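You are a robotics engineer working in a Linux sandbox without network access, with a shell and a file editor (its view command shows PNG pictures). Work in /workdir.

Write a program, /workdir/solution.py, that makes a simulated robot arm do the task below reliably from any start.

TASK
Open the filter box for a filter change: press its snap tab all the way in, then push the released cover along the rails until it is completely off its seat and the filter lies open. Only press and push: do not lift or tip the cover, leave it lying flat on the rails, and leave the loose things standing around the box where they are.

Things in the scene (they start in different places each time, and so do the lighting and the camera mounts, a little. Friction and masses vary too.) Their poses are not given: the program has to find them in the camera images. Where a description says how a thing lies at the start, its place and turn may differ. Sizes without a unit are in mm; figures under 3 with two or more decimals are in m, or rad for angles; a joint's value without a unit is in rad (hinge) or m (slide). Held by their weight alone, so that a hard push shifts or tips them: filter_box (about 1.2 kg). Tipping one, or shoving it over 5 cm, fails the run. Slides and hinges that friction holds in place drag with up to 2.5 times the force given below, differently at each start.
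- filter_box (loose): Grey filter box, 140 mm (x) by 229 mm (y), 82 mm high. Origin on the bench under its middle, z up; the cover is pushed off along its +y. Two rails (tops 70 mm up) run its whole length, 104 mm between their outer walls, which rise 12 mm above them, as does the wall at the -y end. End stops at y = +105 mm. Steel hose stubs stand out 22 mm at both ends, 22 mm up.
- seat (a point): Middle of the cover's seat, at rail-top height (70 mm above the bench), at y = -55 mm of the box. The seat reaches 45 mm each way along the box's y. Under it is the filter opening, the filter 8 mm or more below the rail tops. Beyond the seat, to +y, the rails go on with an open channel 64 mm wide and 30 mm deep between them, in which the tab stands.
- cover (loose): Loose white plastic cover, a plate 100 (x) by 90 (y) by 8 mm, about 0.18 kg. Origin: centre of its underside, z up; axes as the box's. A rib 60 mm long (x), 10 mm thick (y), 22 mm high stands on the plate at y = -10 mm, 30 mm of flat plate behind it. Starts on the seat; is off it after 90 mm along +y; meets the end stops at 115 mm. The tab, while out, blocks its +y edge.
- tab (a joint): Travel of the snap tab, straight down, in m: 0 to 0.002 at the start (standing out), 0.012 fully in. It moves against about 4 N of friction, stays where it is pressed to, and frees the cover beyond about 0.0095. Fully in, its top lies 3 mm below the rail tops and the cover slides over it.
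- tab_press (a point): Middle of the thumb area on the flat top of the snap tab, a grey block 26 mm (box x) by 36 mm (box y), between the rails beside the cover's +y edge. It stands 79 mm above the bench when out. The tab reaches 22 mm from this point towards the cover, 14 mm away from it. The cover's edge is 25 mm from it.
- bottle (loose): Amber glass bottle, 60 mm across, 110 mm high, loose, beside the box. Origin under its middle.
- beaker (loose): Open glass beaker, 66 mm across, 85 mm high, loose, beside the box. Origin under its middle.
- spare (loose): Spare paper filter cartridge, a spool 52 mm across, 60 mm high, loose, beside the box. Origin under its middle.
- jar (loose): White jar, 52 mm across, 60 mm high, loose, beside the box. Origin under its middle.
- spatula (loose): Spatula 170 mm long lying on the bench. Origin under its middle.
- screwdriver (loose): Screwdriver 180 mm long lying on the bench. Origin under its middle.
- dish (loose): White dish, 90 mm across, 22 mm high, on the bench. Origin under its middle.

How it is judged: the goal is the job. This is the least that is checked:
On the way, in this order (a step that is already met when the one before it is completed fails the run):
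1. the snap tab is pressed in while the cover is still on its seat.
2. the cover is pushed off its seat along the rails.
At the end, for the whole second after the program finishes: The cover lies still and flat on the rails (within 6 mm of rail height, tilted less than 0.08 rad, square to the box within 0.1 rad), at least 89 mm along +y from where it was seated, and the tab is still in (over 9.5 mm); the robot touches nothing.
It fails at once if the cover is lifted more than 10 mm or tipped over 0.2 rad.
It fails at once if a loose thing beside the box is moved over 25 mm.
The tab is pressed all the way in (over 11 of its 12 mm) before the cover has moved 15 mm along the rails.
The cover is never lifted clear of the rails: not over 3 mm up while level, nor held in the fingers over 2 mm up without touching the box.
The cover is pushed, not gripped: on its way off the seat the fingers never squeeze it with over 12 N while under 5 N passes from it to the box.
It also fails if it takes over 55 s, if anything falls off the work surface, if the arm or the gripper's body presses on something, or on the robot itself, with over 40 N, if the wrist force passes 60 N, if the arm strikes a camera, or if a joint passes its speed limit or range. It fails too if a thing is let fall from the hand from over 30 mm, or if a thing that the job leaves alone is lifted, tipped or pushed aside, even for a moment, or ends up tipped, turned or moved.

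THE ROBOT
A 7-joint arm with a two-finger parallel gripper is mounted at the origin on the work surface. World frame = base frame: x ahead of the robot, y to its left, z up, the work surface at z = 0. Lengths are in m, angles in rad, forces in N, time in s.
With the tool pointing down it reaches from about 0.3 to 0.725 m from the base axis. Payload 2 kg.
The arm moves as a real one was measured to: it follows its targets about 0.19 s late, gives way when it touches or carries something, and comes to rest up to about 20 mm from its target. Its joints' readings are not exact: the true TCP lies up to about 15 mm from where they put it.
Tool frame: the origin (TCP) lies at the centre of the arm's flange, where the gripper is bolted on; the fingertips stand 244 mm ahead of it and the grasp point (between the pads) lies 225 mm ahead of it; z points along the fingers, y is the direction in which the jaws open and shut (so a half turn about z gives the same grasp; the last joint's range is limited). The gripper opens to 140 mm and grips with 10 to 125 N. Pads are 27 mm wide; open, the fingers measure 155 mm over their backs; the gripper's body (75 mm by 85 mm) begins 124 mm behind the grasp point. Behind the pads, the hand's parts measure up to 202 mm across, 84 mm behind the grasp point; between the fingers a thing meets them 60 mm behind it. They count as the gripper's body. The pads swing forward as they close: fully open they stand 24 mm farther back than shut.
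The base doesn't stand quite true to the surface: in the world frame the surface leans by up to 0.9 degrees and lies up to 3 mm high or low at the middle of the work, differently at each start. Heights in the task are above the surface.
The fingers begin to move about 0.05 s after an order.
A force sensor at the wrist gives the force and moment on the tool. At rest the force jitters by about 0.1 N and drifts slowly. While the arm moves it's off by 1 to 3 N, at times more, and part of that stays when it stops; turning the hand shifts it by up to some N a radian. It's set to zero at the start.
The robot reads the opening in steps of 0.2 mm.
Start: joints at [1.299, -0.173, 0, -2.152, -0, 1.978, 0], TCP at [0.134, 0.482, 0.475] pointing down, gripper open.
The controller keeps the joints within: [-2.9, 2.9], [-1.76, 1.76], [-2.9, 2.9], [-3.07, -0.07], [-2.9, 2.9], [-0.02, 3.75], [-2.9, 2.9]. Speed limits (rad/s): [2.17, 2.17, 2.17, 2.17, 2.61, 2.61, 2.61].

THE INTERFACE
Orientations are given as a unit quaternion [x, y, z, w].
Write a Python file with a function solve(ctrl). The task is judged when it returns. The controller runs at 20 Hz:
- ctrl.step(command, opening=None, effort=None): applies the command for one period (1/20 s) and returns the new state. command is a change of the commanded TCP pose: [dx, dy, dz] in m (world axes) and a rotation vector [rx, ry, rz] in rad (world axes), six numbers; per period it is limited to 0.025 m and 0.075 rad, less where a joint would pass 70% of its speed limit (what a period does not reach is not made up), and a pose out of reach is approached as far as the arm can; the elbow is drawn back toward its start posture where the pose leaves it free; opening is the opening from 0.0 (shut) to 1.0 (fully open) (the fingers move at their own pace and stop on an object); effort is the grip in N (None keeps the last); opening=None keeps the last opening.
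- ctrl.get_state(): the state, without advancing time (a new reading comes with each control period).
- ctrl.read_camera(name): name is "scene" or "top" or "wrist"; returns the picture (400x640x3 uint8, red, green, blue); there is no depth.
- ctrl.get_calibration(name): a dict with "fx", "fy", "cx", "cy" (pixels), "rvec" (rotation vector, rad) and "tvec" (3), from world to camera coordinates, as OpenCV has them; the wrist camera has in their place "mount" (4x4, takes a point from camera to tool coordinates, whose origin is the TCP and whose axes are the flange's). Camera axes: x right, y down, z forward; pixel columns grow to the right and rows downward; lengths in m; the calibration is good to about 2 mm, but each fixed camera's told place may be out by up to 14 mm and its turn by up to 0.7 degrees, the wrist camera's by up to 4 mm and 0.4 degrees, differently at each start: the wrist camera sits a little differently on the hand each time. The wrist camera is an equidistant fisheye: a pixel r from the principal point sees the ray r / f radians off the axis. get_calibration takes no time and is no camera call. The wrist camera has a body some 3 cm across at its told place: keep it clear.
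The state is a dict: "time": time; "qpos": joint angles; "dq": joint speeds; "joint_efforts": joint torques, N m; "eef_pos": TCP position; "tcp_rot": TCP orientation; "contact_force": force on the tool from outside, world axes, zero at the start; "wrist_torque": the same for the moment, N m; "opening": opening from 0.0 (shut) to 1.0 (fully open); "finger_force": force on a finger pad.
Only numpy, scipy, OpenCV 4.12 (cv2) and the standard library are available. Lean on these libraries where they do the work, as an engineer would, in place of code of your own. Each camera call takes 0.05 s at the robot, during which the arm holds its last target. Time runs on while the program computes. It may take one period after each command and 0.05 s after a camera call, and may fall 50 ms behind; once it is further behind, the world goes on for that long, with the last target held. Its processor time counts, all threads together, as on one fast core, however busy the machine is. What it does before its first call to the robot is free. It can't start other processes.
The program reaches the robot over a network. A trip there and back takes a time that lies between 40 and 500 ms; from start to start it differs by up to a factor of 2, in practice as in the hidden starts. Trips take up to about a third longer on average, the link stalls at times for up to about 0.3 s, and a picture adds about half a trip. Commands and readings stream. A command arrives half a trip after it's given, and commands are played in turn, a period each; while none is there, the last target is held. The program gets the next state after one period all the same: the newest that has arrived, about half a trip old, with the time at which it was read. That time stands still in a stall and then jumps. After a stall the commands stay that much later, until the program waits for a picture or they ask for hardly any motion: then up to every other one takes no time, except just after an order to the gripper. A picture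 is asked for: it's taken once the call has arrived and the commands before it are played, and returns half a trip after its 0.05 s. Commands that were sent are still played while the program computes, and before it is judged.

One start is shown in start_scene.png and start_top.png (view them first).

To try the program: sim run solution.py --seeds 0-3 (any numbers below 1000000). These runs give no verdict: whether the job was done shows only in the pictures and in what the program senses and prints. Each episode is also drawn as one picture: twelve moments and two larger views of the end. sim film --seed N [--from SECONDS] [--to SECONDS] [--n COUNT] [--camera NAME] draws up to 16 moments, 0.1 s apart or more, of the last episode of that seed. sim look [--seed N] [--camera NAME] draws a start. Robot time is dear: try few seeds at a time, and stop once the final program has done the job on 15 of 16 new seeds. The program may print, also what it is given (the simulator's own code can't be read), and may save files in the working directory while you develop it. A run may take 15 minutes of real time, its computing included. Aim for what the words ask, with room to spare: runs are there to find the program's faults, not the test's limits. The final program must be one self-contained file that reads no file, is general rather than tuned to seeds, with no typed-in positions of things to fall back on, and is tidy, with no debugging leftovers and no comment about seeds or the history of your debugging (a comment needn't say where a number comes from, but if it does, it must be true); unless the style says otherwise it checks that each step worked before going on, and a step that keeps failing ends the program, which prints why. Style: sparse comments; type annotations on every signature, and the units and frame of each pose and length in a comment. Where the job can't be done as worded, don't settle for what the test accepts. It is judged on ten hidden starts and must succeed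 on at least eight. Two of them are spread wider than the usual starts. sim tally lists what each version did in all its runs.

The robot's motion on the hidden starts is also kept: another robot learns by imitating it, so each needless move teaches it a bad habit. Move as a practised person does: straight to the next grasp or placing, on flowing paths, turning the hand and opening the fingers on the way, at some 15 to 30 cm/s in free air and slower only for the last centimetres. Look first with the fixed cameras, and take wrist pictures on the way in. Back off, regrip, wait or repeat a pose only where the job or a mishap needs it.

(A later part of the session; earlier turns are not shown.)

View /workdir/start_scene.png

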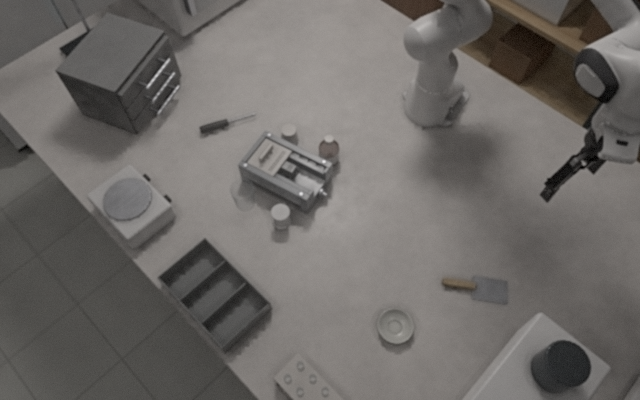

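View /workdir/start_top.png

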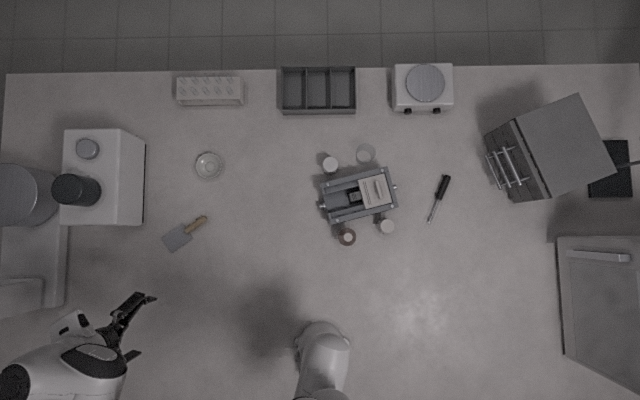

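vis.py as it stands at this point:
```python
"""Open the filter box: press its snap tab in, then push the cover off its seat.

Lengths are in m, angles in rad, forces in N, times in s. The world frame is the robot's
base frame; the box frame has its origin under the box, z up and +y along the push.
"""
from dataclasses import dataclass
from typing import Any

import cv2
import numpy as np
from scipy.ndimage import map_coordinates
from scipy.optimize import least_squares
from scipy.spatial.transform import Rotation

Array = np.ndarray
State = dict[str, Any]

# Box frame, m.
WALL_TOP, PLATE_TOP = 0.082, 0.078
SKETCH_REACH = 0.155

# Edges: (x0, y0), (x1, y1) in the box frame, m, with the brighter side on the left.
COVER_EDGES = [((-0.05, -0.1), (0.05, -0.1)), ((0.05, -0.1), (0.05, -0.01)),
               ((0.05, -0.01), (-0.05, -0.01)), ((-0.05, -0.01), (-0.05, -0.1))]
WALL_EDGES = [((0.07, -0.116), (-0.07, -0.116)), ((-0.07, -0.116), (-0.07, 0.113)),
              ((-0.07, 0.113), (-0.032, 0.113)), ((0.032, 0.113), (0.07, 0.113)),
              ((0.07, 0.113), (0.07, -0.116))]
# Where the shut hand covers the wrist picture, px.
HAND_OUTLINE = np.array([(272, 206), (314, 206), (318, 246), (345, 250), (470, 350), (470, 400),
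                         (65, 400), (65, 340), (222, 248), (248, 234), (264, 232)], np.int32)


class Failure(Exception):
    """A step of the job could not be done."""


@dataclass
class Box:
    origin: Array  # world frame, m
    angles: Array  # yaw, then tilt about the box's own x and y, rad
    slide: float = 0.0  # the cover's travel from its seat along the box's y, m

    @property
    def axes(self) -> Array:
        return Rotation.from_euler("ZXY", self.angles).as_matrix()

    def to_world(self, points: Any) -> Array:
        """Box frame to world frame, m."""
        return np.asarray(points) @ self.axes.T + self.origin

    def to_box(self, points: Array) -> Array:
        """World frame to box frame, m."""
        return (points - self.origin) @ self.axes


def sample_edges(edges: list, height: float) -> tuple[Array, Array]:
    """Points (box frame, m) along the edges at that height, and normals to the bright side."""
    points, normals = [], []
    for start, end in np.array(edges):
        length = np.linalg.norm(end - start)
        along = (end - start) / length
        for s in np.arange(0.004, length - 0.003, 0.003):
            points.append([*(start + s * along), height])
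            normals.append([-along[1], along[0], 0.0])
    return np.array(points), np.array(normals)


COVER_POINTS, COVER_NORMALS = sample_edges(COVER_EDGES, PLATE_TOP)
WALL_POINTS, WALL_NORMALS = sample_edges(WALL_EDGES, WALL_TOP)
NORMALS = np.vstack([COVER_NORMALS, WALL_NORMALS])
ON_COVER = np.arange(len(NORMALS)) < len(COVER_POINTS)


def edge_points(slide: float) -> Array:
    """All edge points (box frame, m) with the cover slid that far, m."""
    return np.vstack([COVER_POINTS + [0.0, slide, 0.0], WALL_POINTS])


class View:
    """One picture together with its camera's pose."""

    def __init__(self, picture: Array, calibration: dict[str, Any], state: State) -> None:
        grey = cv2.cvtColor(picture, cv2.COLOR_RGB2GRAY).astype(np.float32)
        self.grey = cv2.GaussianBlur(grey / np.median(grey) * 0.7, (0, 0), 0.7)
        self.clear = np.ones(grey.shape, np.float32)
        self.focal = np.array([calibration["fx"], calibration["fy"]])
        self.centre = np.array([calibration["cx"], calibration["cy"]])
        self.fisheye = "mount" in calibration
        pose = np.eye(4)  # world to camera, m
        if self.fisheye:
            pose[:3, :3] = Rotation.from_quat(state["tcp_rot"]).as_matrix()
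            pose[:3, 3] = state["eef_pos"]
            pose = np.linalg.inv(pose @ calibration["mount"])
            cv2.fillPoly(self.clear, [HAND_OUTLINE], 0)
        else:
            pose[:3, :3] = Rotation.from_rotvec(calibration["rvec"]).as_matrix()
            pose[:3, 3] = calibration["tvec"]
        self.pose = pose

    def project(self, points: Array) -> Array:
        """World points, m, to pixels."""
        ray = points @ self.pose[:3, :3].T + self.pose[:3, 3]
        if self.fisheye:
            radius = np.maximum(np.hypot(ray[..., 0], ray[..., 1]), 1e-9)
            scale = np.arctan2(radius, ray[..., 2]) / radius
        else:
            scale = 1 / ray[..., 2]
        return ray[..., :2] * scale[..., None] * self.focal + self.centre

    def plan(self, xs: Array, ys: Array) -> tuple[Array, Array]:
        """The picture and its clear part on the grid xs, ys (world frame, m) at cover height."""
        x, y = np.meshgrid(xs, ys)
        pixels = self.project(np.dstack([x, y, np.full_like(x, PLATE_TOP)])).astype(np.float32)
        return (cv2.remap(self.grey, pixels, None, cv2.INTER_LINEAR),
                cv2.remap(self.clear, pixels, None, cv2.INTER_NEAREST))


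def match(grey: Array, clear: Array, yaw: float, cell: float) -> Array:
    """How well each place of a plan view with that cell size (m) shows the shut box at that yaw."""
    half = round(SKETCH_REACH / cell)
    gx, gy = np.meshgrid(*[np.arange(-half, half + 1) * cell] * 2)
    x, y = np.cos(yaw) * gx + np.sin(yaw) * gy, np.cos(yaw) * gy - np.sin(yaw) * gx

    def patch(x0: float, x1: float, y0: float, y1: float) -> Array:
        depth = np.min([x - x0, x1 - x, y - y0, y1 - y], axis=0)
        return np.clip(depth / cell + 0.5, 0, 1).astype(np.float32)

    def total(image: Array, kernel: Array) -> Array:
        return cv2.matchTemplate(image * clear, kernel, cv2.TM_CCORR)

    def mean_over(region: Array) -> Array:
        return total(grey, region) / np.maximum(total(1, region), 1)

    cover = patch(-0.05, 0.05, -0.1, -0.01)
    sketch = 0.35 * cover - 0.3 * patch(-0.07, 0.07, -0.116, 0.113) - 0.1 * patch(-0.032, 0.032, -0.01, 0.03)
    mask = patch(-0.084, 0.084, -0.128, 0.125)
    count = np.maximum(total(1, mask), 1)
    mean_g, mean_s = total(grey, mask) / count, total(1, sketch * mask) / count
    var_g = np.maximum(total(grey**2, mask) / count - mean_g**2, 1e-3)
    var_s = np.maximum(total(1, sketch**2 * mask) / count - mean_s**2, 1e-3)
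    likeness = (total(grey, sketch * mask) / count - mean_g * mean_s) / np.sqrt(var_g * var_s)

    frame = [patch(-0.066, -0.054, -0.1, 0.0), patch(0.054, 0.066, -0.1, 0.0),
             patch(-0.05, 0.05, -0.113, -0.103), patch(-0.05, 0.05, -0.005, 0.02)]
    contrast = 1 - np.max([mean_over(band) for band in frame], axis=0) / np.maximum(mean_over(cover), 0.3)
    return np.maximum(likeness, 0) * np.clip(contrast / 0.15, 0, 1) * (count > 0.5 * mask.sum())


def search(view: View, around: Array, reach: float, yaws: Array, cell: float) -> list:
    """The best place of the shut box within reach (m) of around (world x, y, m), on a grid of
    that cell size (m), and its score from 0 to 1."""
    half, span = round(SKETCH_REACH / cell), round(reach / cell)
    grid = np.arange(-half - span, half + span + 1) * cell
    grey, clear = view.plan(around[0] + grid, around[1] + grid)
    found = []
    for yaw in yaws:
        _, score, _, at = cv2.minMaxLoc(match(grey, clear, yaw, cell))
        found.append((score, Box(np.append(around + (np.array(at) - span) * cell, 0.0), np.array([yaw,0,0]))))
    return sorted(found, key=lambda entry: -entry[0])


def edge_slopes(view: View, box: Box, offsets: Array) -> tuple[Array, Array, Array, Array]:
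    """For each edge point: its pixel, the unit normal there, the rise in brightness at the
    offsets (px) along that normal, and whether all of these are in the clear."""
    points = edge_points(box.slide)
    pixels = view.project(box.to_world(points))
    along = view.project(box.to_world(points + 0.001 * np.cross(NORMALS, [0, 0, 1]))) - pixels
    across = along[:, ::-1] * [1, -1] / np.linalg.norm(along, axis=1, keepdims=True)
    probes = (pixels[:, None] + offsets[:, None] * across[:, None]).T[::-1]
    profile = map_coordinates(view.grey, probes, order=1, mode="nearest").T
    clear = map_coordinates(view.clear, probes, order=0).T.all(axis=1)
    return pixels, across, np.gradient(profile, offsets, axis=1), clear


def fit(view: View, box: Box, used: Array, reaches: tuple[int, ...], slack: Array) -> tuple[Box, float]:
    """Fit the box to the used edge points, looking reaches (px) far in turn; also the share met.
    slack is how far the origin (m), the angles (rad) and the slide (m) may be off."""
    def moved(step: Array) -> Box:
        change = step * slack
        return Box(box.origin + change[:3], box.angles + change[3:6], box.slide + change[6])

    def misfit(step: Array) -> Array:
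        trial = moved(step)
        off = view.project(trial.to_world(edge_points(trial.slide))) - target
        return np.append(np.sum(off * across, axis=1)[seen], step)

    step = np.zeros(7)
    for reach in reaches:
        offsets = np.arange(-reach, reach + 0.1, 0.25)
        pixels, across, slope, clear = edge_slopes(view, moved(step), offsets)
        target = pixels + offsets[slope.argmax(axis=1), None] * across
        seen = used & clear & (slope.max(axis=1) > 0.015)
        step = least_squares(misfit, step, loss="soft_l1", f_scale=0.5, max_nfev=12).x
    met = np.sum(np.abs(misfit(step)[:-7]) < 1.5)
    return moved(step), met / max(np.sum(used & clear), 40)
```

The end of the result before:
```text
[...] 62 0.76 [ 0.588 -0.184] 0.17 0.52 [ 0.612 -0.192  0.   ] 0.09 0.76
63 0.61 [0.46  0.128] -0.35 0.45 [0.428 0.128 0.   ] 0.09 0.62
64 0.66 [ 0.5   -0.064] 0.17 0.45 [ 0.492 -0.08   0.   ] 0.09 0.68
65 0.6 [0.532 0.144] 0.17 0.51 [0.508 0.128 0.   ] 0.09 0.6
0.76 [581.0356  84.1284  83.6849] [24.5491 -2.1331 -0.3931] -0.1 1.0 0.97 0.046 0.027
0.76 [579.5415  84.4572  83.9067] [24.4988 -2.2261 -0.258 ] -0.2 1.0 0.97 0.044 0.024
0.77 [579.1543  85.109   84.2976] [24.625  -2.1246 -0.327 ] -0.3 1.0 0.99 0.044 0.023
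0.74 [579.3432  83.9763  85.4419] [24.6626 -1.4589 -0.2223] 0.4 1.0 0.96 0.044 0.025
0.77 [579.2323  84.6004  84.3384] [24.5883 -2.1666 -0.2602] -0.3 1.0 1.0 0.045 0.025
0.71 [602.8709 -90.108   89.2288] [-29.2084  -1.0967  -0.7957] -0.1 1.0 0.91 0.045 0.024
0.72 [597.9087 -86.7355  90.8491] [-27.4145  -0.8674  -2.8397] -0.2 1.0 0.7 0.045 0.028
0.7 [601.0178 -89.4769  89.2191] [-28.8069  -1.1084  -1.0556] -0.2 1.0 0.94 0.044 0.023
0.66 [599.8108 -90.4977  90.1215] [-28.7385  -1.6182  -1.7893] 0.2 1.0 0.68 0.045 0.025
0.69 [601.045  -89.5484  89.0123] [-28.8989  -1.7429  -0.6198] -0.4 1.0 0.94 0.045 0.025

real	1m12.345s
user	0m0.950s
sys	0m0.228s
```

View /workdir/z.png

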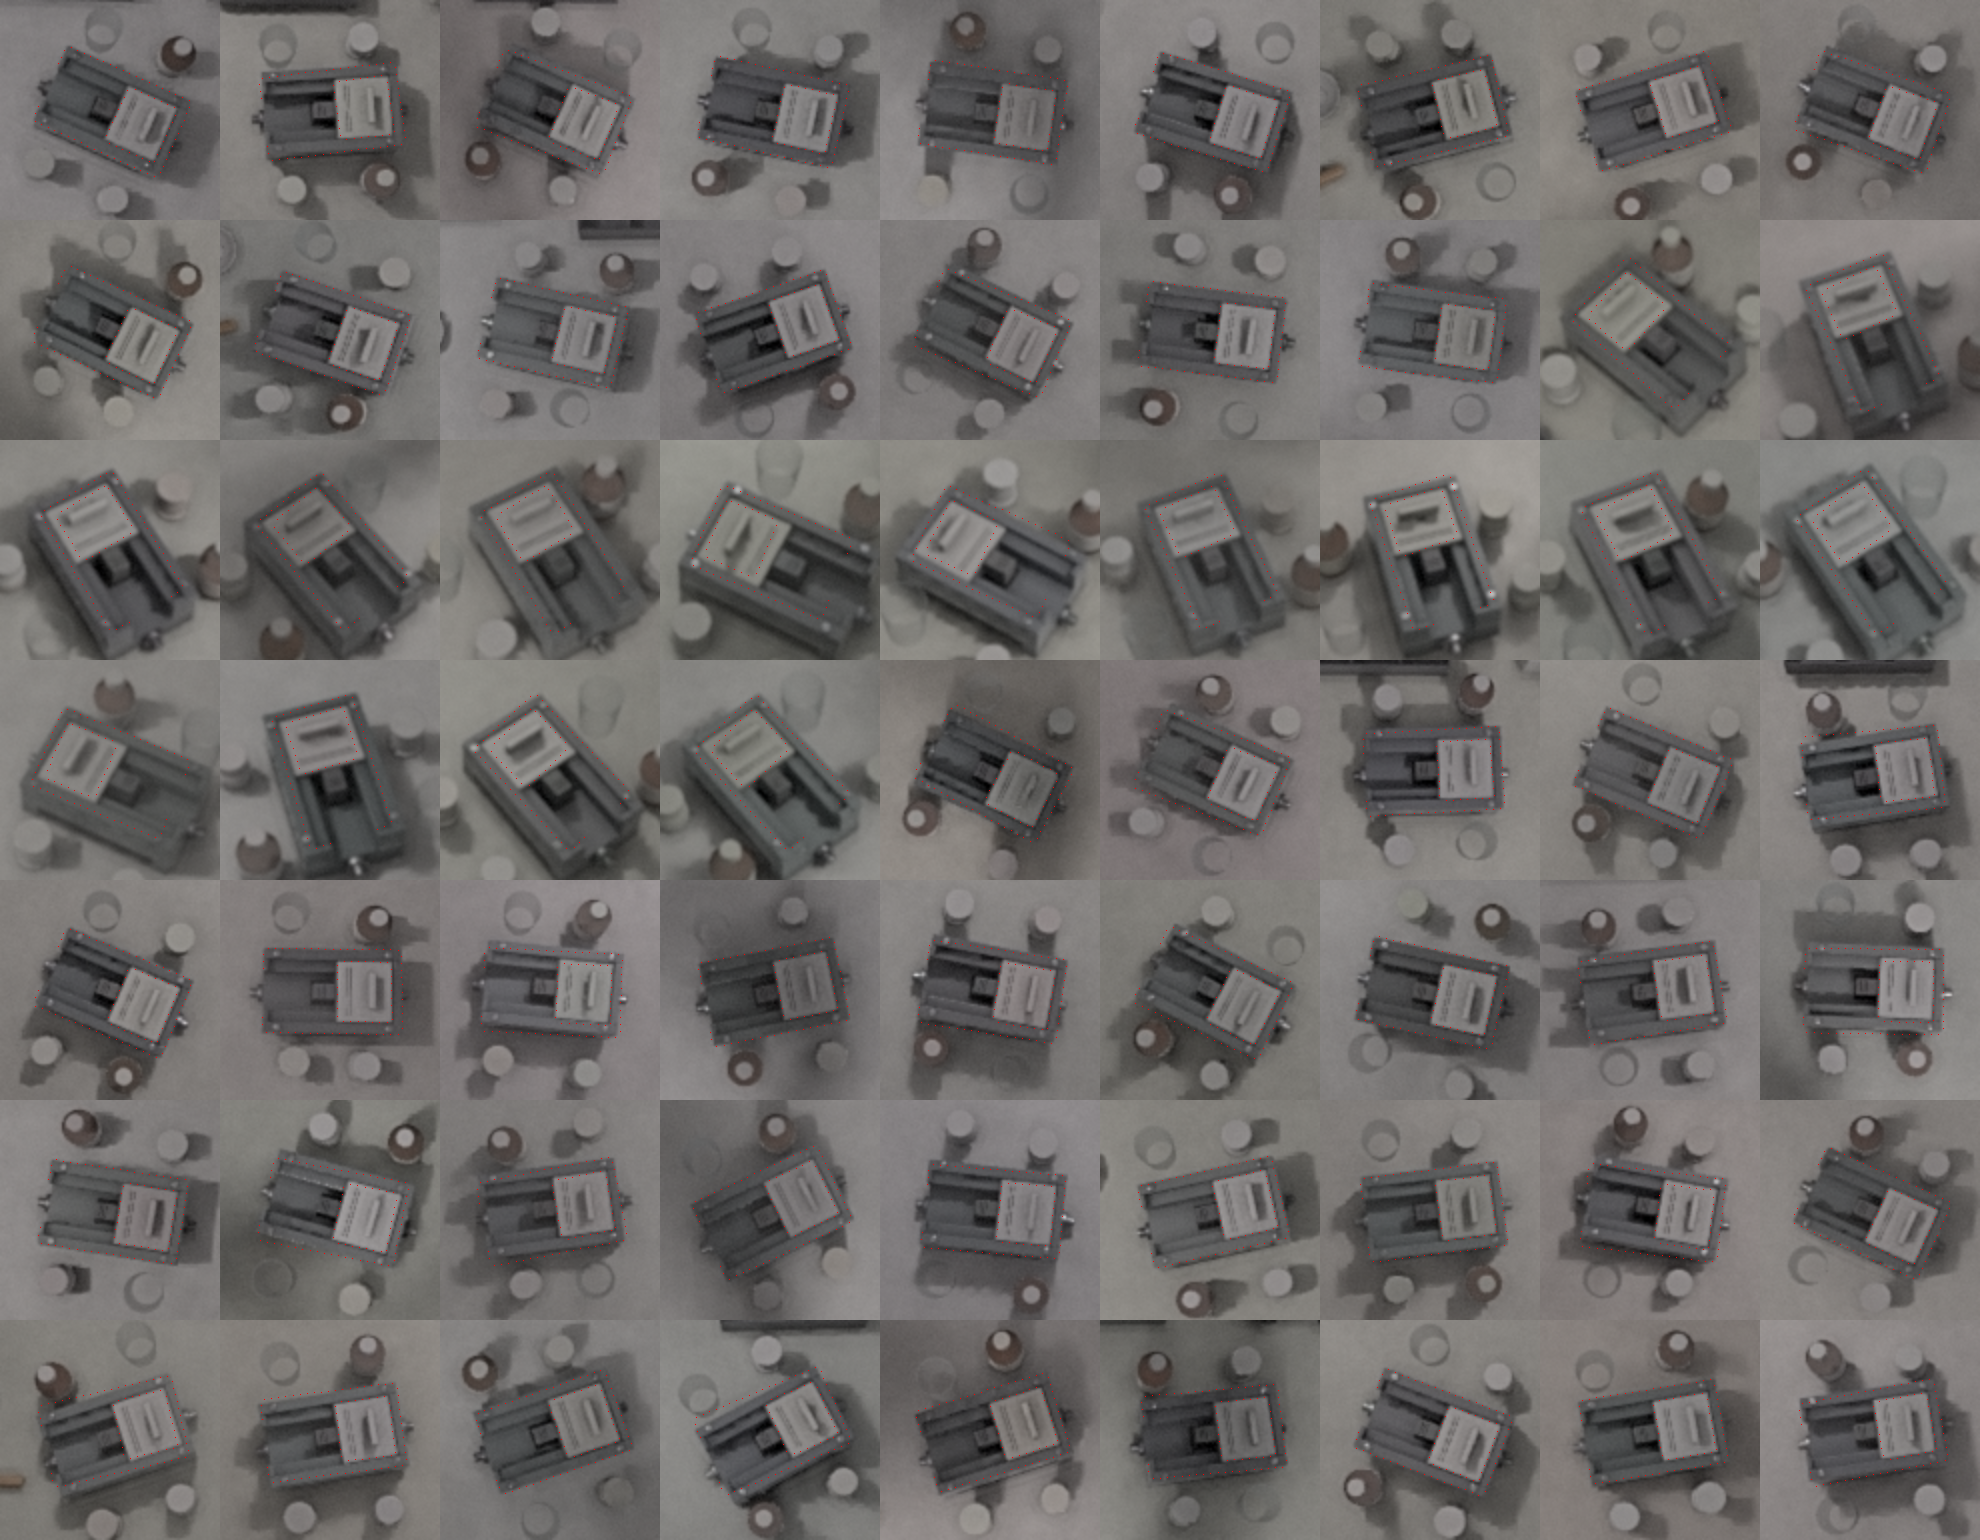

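```bash
cd /workdir; cat > solution.py <<'E'
"""Open the filter box: press its snap tab in, then push the cover off its seat.

Lengths are in m, angles in rad, forces in N, times in s. The world frame is the robot's
base frame. The box frame has its origin under the box, z up and +y along the push.
"tip" is the middle of the shut fingers' end.
"""
from collections import deque
from dataclasses import dataclass, replace
from typing import Any

import cv2
import numpy as np
from scipy.ndimage import map_coordinates
from scipy.optimize import least_squares
from scipy.spatial.transform import Rotation

Array = np.ndarray
State = dict[str, Any]

# The box, in the box frame, m.
WALL_TOP, PLATE_TOP = 0.082, 0.078
TAB_Y, TAB_OUT, TAB_IN = 0.015, 0.079, 0.067
RIB_BACK = -0.070  # y, with the cover on its seat
# Edges from (x, y) to (x, y), with the brighter side on the left.
COVER_EDGES = [((-0.05, -0.1), (0.05, -0.1)), ((0.05, -0.1), (0.05, -0.01)),
               ((0.05, -0.01), (-0.05, -0.01)), ((-0.05, -0.01), (-0.05, -0.1))]
END_EDGES = [((0.07, -0.116), (-0.07, -0.116)),
             ((-0.07, 0.113), (-0.032, 0.113)), ((0.032, 0.113), (0.07, 0.113))]
SKETCH_REACH = 0.155  # the box and a strip of bench lie within this radius

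# The hand, in the tool frame, m.
TIP = np.array([0.0, 0.0, 0.244])
FINGER_THICKNESS = 0.0075
# What the shut hand covers of the wrist picture, px.
HAND_OUTLINE = np.array([(272, 206), (314, 206), (318, 246), (345, 250), (470, 350), (470, 400),
                         (65, 400), (65, 340), (222, 248), (248, 234), (264, 232)], np.int32)

# Tip heights in the box frame, and the cover's travel along its y, m.
LOOK_HEIGHT, HOP_HEIGHT, PUSH_HEIGHT, LEAVE_HEIGHT = 0.160, 0.122, 0.089, 0.150
SLIDE_GOAL, SLIDE_ENOUGH = 0.103, 0.094

TRAVEL_SPEED, NEAR_SPEED, PUSH_SPEED, PRESS_SPEED = 0.28, 0.16, 0.08, 0.04  # m/s
PRESS_FORCE, JAM_FORCE, GRIP_FORCE = 17.0, 9.0, 40.0  # N
PERIOD = 0.05  # s
TRIES = 3


class Failure(Exception):
    """A step of the job could not be done."""


@dataclass(frozen=True)
class Box:
    origin: Array  # world frame, m
    angles: Array  # yaw about world z, then tilt about the box's own x and y, rad
    slide: float = 0.0  # the cover's travel from its seat along the box's y, m

    @property
    def axes(self) -> Array:
        return Rotation.from_euler("ZXY", self.angles).as_matrix()

    def to_world(self, points: Array) -> Array:
        """Box frame to world frame, m."""
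        return points @ self.axes.T + self.origin

    def to_box(self, points: Array) -> Array:
        """World frame to box frame, m."""
        return (points - self.origin) @ self.axes

    def at(self, y: float, z: float) -> Array:
        """The world point (m) at y, z (box frame, m) over the box's centre line."""
        return self.to_world(np.array([0.0, y, z]))


def sample_edges(edges: list, height: float) -> tuple[Array, Array]:
    """Points along the edges at that height (box frame, m), and normals to the bright side."""
    points, normals = [], []
    for start, end in np.array(edges):
        length = np.linalg.norm(end - start)
        along = (end - start) / length
        for distance in np.arange(0.004, length - 0.003, 0.003):
            points.append([*(start + distance * along), height])
            normals.append([-along[1], along[0], 0.0])
    return np.array(points), np.array(normals)


COVER_POINTS, COVER_NORMALS = sample_edges(COVER_EDGES, PLATE_TOP)
END_POINTS, END_NORMALS = sample_edges(END_EDGES, WALL_TOP)
NORMALS = np.vstack([COVER_NORMALS, END_NORMALS])
ON_COVER = np.arange(len(NORMALS)) < len(COVER_POINTS)
EVERYWHERE = np.ones_like(ON_COVER)


def edge_points(slide: float) -> Array:
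    """All edge points (box frame, m) with the cover slid that far (m)."""
    return np.vstack([COVER_POINTS + [0.0, slide, 0.0], END_POINTS])


class View:
    """One picture together with its camera's pose."""

    def __init__(self, picture: Array, calibration: dict[str, Any], state: State) -> None:
        grey = cv2.cvtColor(picture, cv2.COLOR_RGB2GRAY).astype(np.float32)
        self.grey = cv2.GaussianBlur(grey * (0.7 / np.median(grey)), (0, 0), 0.7)
        self.clear = np.ones_like(grey)
        self.focal = np.array([calibration["fx"], calibration["fy"]])
        self.centre = np.array([calibration["cx"], calibration["cy"]])
        self.fisheye = "mount" in calibration
        self.pose = np.eye(4)  # world to camera, m
        if self.fisheye:
            tool = np.eye(4)  # tool to world, m
            tool[:3, :3] = Rotation.from_quat(state["tcp_rot"]).as_matrix()
            tool[:3, 3] = state["eef_pos"]
            self.pose = np.linalg.inv(tool @ calibration["mount"])
            cv2.fillPoly(self.clear, [HAND_OUTLINE], 0)
        else:
            self.pose[:3, :3] = Rotation.from_rotvec(calibration["rvec"]).as_matrix()
            self.pose[:3, 3] = calibration["tvec"]

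    def project(self, points: Array) -> Array:
        """World points (m) to pixels."""
        ray = points @ self.pose[:3, :3].T + self.pose[:3, 3]
        if self.fisheye:
            radius = np.maximum(np.hypot(ray[..., 0], ray[..., 1]), 1e-9)
            scale = np.arctan2(radius, ray[..., 2]) / radius
        else:
            scale = 1 / ray[..., 2]
        return ray[..., :2] * scale[..., None] * self.focal + self.centre

    def plan(self, xs: Array, ys: Array) -> tuple[Array, Array]:
        """The picture and its clear part on the grid xs, ys (world frame, m) at cover height."""
        x, y = np.meshgrid(xs, ys)
        pixels = self.project(np.dstack([x, y, np.full_like(x, PLATE_TOP)])).astype(np.float32)
        return (cv2.remap(self.grey, pixels, None, cv2.INTER_LINEAR),
                cv2.remap(self.clear, pixels, None, cv2.INTER_NEAREST))


def match(grey: Array, clear: Array, yaw: float, cell: float) -> Array:
    """Score from 0 to 1 for the shut box at that yaw (world, rad) at each place of a plan
    view with that cell size (m): it must look like the sketch, with a dark frame round the cover."""
    half = round(SKETCH_REACH / cell)
    gx, gy = np.meshgrid(*[np.arange(-half, half + 1) * cell] * 2)
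    x, y = np.cos(yaw) * gx + np.sin(yaw) * gy, np.cos(yaw) * gy - np.sin(yaw) * gx

    def patch(x0: float, x1: float, y0: float, y1: float) -> Array:
        """A rectangle in the box frame, m."""
        depth = np.min([x - x0, x1 - x, y - y0, y1 - y], axis=0)
        return np.clip(depth / cell + 0.5, 0, 1).astype(np.float32)

    def total(image: Array | float, kernel: Array) -> Array:
        return cv2.matchTemplate(image * clear, kernel, cv2.TM_CCORR)

    def mean_over(region: Array) -> Array:
        return total(grey, region) / np.maximum(total(1.0, region), 1)

    cover = patch(-0.05, 0.05, -0.1, -0.01)
    sketch = (0.35 * cover - 0.3 * patch(-0.07, 0.07, -0.116, 0.113)
              - 0.1 * patch(-0.032, 0.032, -0.01, 0.03))
    mask = patch(-0.084, 0.084, -0.128, 0.125)
    count = np.maximum(total(1.0, mask), 1)
    mean_grey, mean_sketch = total(grey, mask) / count, total(1.0, sketch * mask) / count
    var_grey = np.maximum(total(grey**2, mask) / count - mean_grey**2, 1e-3)
    var_sketch = np.maximum(total(1.0, sketch**2 * mask) / count - mean_sketch**2, 1e-3)
    covariance = total(grey, sketch * mask) / count - mean_grey * mean_sketch
    likeness = np.maximum(covariance / np.sqrt(var_grey * var_sketch), 0)

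    frame = [patch(-0.066, -0.054, -0.1, 0.0), patch(0.054, 0.066, -0.1, 0.0),
             patch(-0.05, 0.05, -0.113, -0.103), patch(-0.05, 0.05, -0.005, 0.02)]
    brightest = np.max([mean_over(band) for band in frame], axis=0)
    contrast = 1 - brightest / np.maximum(mean_over(cover), 0.3)
    return likeness * np.clip(contrast / 0.15, 0, 1) * (count > 0.5 * mask.sum())


def search(views: list[View], around: Array, reach: float, yaws: Array,
           cell: float) -> tuple[Box, float]:
    """The best pose of the shut box and its score, within reach (m) of around (world x, y, m)
    on a grid of that cell size (m). The first view places the box, the others confirm it."""
    half, span = round(SKETCH_REACH / cell), round(reach / cell)
    grid = np.arange(-half - span, half + span + 1) * cell
    plans = [view.plan(around[0] + grid, around[1] + grid) for view in views]
    disagreement = np.ones((2 * round(0.04 / cell) + 1,) * 2, np.uint8)
    found = []
    for yaw in yaws:
        first, *others = [match(*plan, yaw, cell) for plan in plans]
        scores = np.mean([first] + [cv2.dilate(other, disagreement) for other in others], axis=0)
        _, score, _, place = cv2.minMaxLoc(scores)
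        origin = np.append(around + (np.array(place) - span) * cell, 0.0)
        found.append((Box(origin, np.array([yaw, 0.0, 0.0])), score))
    return max(found, key=lambda entry: entry[1])


def probe_edges(view: View, box: Box, offsets: Array) -> tuple[Array, Array, Array, Array]:
    """For each edge point: its pixel, the unit normal there, the rise in brightness at the
    offsets (px) along that normal, and whether the hand hides none of them."""
    points = edge_points(box.slide)
    pixels = view.project(box.to_world(points))
    along = view.project(box.to_world(points + 0.001 * np.cross(NORMALS, [0, 0, 1]))) - pixels
    across = along[:, ::-1] * [1, -1] / np.linalg.norm(along, axis=1, keepdims=True)
    probes = (pixels[:, None] + offsets[:, None] * across[:, None]).T[::-1]
    profile = map_coordinates(view.grey, probes, order=1, mode="nearest").T
    clear = map_coordinates(view.clear, probes, order=0).T.all(axis=1)
    return pixels, across, np.gradient(profile, offsets, axis=1), clear


def fit(view: View, box: Box, used: Array, reaches: tuple[int, ...],
        slack: list[float]) -> tuple[Box, float]:
    """Fit the box to the used edge points, looking reaches (px) far in turn; also the share met.
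    slack says how far the origin (m), the angles (rad) and the slide (m) may be off."""
    def moved(step: Array) -> Box:
        change = step * slack
        return Box(box.origin + change[:3], box.angles + change[3:6], box.slide + change[6])

    def misfit(step: Array) -> Array:
        trial = moved(step)
        off = view.project(trial.to_world(edge_points(trial.slide))) - target
        return np.append(np.sum(off * across, axis=1)[seen], step)

    step = np.zeros(len(slack))
    for reach in reaches:
        offsets = np.arange(-reach, reach + 0.1, 0.25)
        pixels, across, slope, clear = probe_edges(view, moved(step), offsets)
        target = pixels + offsets[slope.argmax(axis=1), None] * across
        seen = used & clear & (slope.max(axis=1) > 0.015)
        step = least_squares(misfit, step, loss="soft_l1", f_scale=0.5, max_nfev=12).x
    met = np.sum(np.abs(misfit(step)[:-len(slack)]) < 1.5)
    return moved(step), met / max(np.sum(used & clear), 40)


def fit_shut_box(view: View, guess: Box) -> tuple[Box, float]:
    """The pose of the shut box in a wrist picture, and the share of its edges that were met."""
    yaws = guess.angles[0] + np.radians(np.arange(-16, 17, 4))
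    box, _ = search([view], guess.origin[:2], 0.06, yaws, 0.005)
    box, _ = fit(view, box, ON_COVER, (10, 5), [0.02, 0.02, 0.02, 0.1, 0.002, 0.002, 0.0])
    return fit(view, box, EVERYWHERE, (5, 4, 2), [0.02, 0.02, 0.02, 0.1, 0.02, 0.005, 0.001])


def fit_slid_cover(view: View, box: Box) -> tuple[Box, float]:
    """The box with its cover's present travel, and the share of its edges that were met."""
    def strength(slide: float) -> float:
        _, _, slope, clear = probe_edges(view, replace(box, slide=slide), np.arange(-2.0, 2.1))
        return float(np.sum(np.clip(slope.max(axis=1), 0, 0.06)[ON_COVER & clear]))

    box, _ = fit(view, box, ~ON_COVER, (8, 3), [0.004, 0.004, 0.002, 0.02, 0.001, 0.001, 0.0])
    box = replace(box, slide=max(np.arange(0.0, 0.118, 0.002), key=strength))
    return fit(view, box, EVERYWHERE, (5, 3, 2), [0.004, 0.004, 0.002, 0.02, 0.005, 0.002, 0.01])


class Arm:
    """Leads the tip along rounded paths and makes up for where the arm falls short of them."""

    BLEND = np.hanning(10)[1:-1] / np.hanning(10).sum()

    def __init__(self, ctrl: Any) -> None:
        self.ctrl = ctrl
        self.state: State = ctrl.get_state()
        self.flange = np.array(self.state["eef_pos"])  # as commanded, world frame, m
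        self.facing = Rotation.from_quat(self.state["tcp_rot"])  # as commanded, world frame
        self.goal = self.tip  # world frame, m
        self.yaw = float(self.facing.as_euler("ZYX")[0])  # of the tool's x, world frame, rad
        self.path = deque([np.append(self.goal, self.yaw)] * len(self.BLEND), len(self.BLEND))
        self.sent = [self.goal]  # tips as commanded, world frame, m
        self.bias = np.zeros(3)  # added to the goal, world frame, m
        self.delays: list[int] = []  # periods from a command to its reading
        self.correcting = False
        self.rest_force = np.zeros(3)

    @property
    def tip(self) -> Array:
        """The tip as last read, world frame, m."""
        return self.state["eef_pos"] + Rotation.from_quat(self.state["tcp_rot"]).apply(TIP)

    @property
    def force(self) -> Array:
        """The force on the tool since the last wrist picture, world axes, N."""
        return self.state["contact_force"] - self.rest_force

    @property
    def delay(self) -> int:
        return round(np.median(self.delays)) if self.delays else 8

    def step(self) -> None:
        self.path.append(np.append(self.goal, self.yaw))
        *tip, yaw = self.BLEND @ np.array(self.path)
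        tip = np.array(tip) + self.bias
        facing = Rotation.from_euler("ZX", [yaw, np.pi])
        flange = tip - facing.apply(TIP)
        command = np.append(flange - self.flange, (facing * self.facing.inv()).as_rotvec())
        self.state = self.ctrl.step(command, opening=0.0, effort=GRIP_FORCE)
        self.flange, self.facing = flange, facing
        self.sent.append(tip)
        self.learn()

    def learn(self) -> None:
        """Time the arm while it travels fast; otherwise learn how far off the path it runs."""
        recent = np.array(self.sent[:-31:-1])
        misses = recent - self.tip
        nearest = int(np.linalg.norm(misses, axis=1).argmin())
        speeds = np.linalg.norm(np.diff(recent, axis=0), axis=1) / PERIOD
        if speeds[:nearest + 1].min() > 0.9 * TRAVEL_SPEED:
            self.delays.append(nearest)
        elif self.correcting:
            window = misses[max(self.delay - 2, 0):self.delay + 6]
            between = np.linspace(window[:-1], window[1:], 5).reshape(-1, 3)
            miss = between[np.linalg.norm(between, axis=1).argmin()]
            self.bias += np.clip(0.15 * (miss - self.bias), -0.0007, 0.0007)

    def stride(self, target: Array, speed: float) -> bool:
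        """One period towards target (world frame, m) at that speed (m/s); true on arrival."""
        gap = target - self.goal
        share = min(1.0, speed * PERIOD / max(np.linalg.norm(gap), 1e-9))
        self.goal = self.goal + share * gap
        self.step()
        return share == 1.0

    def glide(self, points: list[Array], speed: float, yaw: float | None = None) -> None:
        """Through the points (world frame, m) at that speed (m/s), turning to yaw (world, rad).
        The move flows into the next one unless come_to_rest follows."""
        poses = np.array([self.goal, *points])
        distances = np.append(0, np.cumsum(np.linalg.norm(np.diff(poses, axis=0), axis=1)))
        turn = 0.0 if yaw is None else yaw - self.yaw
        count = int(np.ceil(max(distances[-1] / speed, abs(turn) / 1.2) / PERIOD))
        for distance in np.linspace(0, distances[-1], count + 1)[1:]:
            self.goal = np.array([np.interp(distance, distances, axis) for axis in poses.T])
            self.yaw += turn / count
            self.step()

    def come_to_rest(self, extra: int = 3) -> None:
        for _ in range(len(self.BLEND) - 1 + extra):
            self.step()

    def look(self, camera: str) -> View:
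        picture = self.ctrl.read_camera(camera)
        self.state = self.ctrl.get_state()
        self.sent += self.sent[-1:] * 30
        self.rest_force = np.array(self.state["contact_force"])
        return View(picture, self.ctrl.get_calibration(camera), self.state)

    def adopt_offset(self) -> None:
        """At rest in free air: take the tip's present miss as the bias, without moving."""
        self.bias = self.sent[-1] - self.tip
        self.goal = self.tip
        self.path.extend([np.append(self.goal, self.yaw)] * len(self.BLEND))


def find_box(arm: Arm) -> Box:
    """The box's rough pose from the fixed cameras."""
    for _ in range(TRIES):
        views = [arm.look("top"), arm.look("scene")]
        box, score = search(views, np.array([0.45, 0.0]), 0.38, np.radians(np.arange(0, 360, 10)), 0.008)
        print(f"rough pose: {box.origin[:2].round(3)}, yaw {box.angles[0]:.2f}, score {score:.2f}")
        if score > 0.35:
            return box
    raise Failure("the fixed cameras do not show the shut box")


def hand_yaw(box: Box) -> float:
    """The tool's yaw (world, rad) with the jaws along the rails and the camera towards the base."""
    bearing = np.arctan2(box.origin[1], box.origin[0])
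    return float(bearing + (box.angles[0] - bearing + np.pi / 2) % np.pi - np.pi / 2)


def approach(arm: Arm, box: Box) -> Box:
    """Bring the tip over the tab and return the box's pose as the wrist camera sees it."""
    over_tab = box.at(TAB_Y, LOOK_HEIGHT)
    middle = (arm.goal + over_tab) / 2
    middle[:2] *= max(1.0, 0.4 / np.linalg.norm(middle[:2]))  # keep clear of the base
    last_leg = (over_tab - middle) / np.linalg.norm(over_tab - middle)
    arm.glide([middle, over_tab - 0.02 * last_leg], TRAVEL_SPEED, hand_yaw(box))
    for attempt in range(TRIES):
        arm.glide([box.at(TAB_Y, LOOK_HEIGHT + 0.025 * attempt)], NEAR_SPEED)
        arm.come_to_rest()
        seen, share = fit_shut_box(arm.look("wrist"), box)
        print(f"close pose: {seen.origin.round(4)}, {seen.angles.round(3)}, edges met {share:.2f}")
        if share > 0.7:
            arm.adopt_offset()
            return seen
    raise Failure("the wrist camera does not show the shut box where it was expected")


def press_tab(arm: Arm, box: Box) -> Box:
    """Press the tab to its stop; returns the box with its height corrected by the touch."""
    arm.correcting = True
    arm.glide([box.at(TAB_Y, TAB_OUT + 0.025)], NEAR_SPEED, hand_yaw(box))
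    arm.glide([box.at(TAB_Y, TAB_OUT + 0.008)], PUSH_SPEED)
    arm.correcting = False
    lead = 0.008  # how far the goal runs below the tip, m
    heights = deque(maxlen=4)
    for _ in range(120):
        height = box.to_box(arm.tip)[2]
        heights.append(height)
        if arm.force[2] > PRESS_FORCE and heights[0] - height < 0.001:
            break
        if height < TAB_OUT and arm.force[2] < PRESS_FORCE:
            lead += 0.0004
        arm.stride(box.at(TAB_Y, min(height, TAB_IN + 0.003) - lead), PRESS_SPEED)
    print(f"pressed: {arm.force.round(1)} N at {box.to_box(arm.tip).round(4)}, lead {lead:.4f}")
    return replace(box, origin=box.origin + [0, 0, height - TAB_IN])


def push_cover(arm: Arm, box: Box) -> Box:
    """Hop behind the rib, push the cover off its seat, lift away and see where it lies."""
    touch = RIB_BACK - FINGER_THICKNESS  # the tip's y on the rib of the seated cover, box frame, m
    behind = touch + box.slide - 0.015
    arm.glide([box.at(TAB_Y, TAB_OUT + 0.012)], NEAR_SPEED)
    arm.glide([box.at(TAB_Y - 0.03, HOP_HEIGHT)], NEAR_SPEED)
    arm.correcting = True
    arm.glide([box.at(behind, HOP_HEIGHT)], NEAR_SPEED)
    arm.glide([box.at(behind, PUSH_HEIGHT)], PUSH_SPEED)
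    end = touch + SLIDE_GOAL
    while not arm.stride(box.at(end, PUSH_HEIGHT), PUSH_SPEED):
        if np.linalg.norm(arm.force) > JAM_FORCE:
            print("jam", arm.force)
            break
    arm.come_to_rest(0)
    arm.correcting = False
    y = box.to_box(arm.goal)[1]
    arm.glide([box.at(y - 0.012, PUSH_HEIGHT + 0.012), box.at(y - 0.02, LEAVE_HEIGHT)], NEAR_SPEED)
    arm.come_to_rest()
    seen, share = fit_slid_cover(arm.look("wrist"), box)
    print(f"cover: {seen.slide:.4f}, box moved {(seen.origin - box.origin).round(4)}, edges met {share:.2f}")
    return seen


def solve(ctrl: Any) -> None:
    arm = Arm(ctrl)
    try:
        box = approach(arm, find_box(arm))
        box = press_tab(arm, box)
        box = push_cover(arm, box)
    except Failure as failure:
        print(f"stopped: {failure}")
E
cat > wrap.txt <<'E'

import pickle as _pk, time as _t, os as _os
_solve=solve
class _C:
    def __init__(s,c): s.c=c; s.log=[]; s.pics=[]; s.cal={}
    def step(s,cmd,opening=None,effort=None):
        st=s.c.step(cmd,opening=opening,effort=effort); a=_A[0]
        s.log.append(dict(cmd=np.array(cmd),s=st,goal=a.goal.copy(),ref=(a.BLEND@np.array(a.path))[:3],bias=a.bias.copy(),delay=a.delay)); return st
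    def get_state(s): return s.c.get_state()
    def get_calibration(s,n): s.cal[n]=s.c.get_calibration(n); return s.cal[n]
    def read_camera(s,n):
        im=s.c.read_camera(n); s.pics.append((n,im,s.c.get_state(),len(s.log))); return im
_A=[];_B=[]
_i=Arm.__init__
def _init(self,c): _i(self,c); _A.append(self)
Arm.__init__=_init
_p=press_tab
def press_tab(arm,box,*a):
    _B.append((box.origin,box.angles,len(arm.ctrl.log))); return _p(arm,box,*a)
def solve(ctrl):
    c=_C(ctrl)
    try: _solve(c)
    finally:
        f=f'/workdir/data/r{int(_t.time()*1000)%10**9}.pkl'; print(f)
        _pk.dump(dict(log=c.log,pics=c.pics,cal=c.cal,box=_B),open(f,'wb'))
E
cat > show.py <<'E'
import sys,pickle,numpy as np
from solution import *
np.set_printoptions(suppress=True,precision=1,linewidth=200,formatter={'float':lambda x:f'{x:6.1f}'})
d=pickle.load(open(sys.argv[1],'rb'));o,a,k=d['box'][0];b=Box(o,a)
for i,l in enumerate(d['log']):
    if i>=k-6 and i%int(sys.argv[2])==0:
        s=l['s'];tip=s['eef_pos']+Rotation.from_quat(s['tcp_rot']).apply(TIP)
        print(i,f"{s['time']:.2f}",'ref',b.to_box(l['ref'])*1e3,'tip',b.to_box(tip)*1e3,'bias',l['bias']@b.axes*1e3,'F',s['contact_force']@b.axes,l['delay'],f"{s['opening']:.3f}")
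E
cat solution.py wrap.txt > dev.py; sim run dev.py --seeds 0
```

```text
seed 0: ran (14.35 s, 0.41 s of it while the program computed)
  peaks (forces smoothed over 0.04 s; joint_speed as a share of its limit): {'wrist_N': 19.54, 'joint_speed': 0.27}
  printed:
    rough pose: [ 0.586 -0.088], yaw 5.93, score 0.64
    close pose: [ 0.596  -0.1026  0.0101], [ 5.781 -0.021 -0.008], edges met 0.99
    pressed: [-6.2 -1.  17.1] N at [-0.0051  0.0128  0.0672], lead 0.0288
    cover: 0.1060, box moved [ 0.0043  0.0073 -0.0077], edges met 0.99
    /workdir/data/r220098181.pkl
seed 0 drawn, picture: /workdir/pics/film_5_0.png
1 run
```

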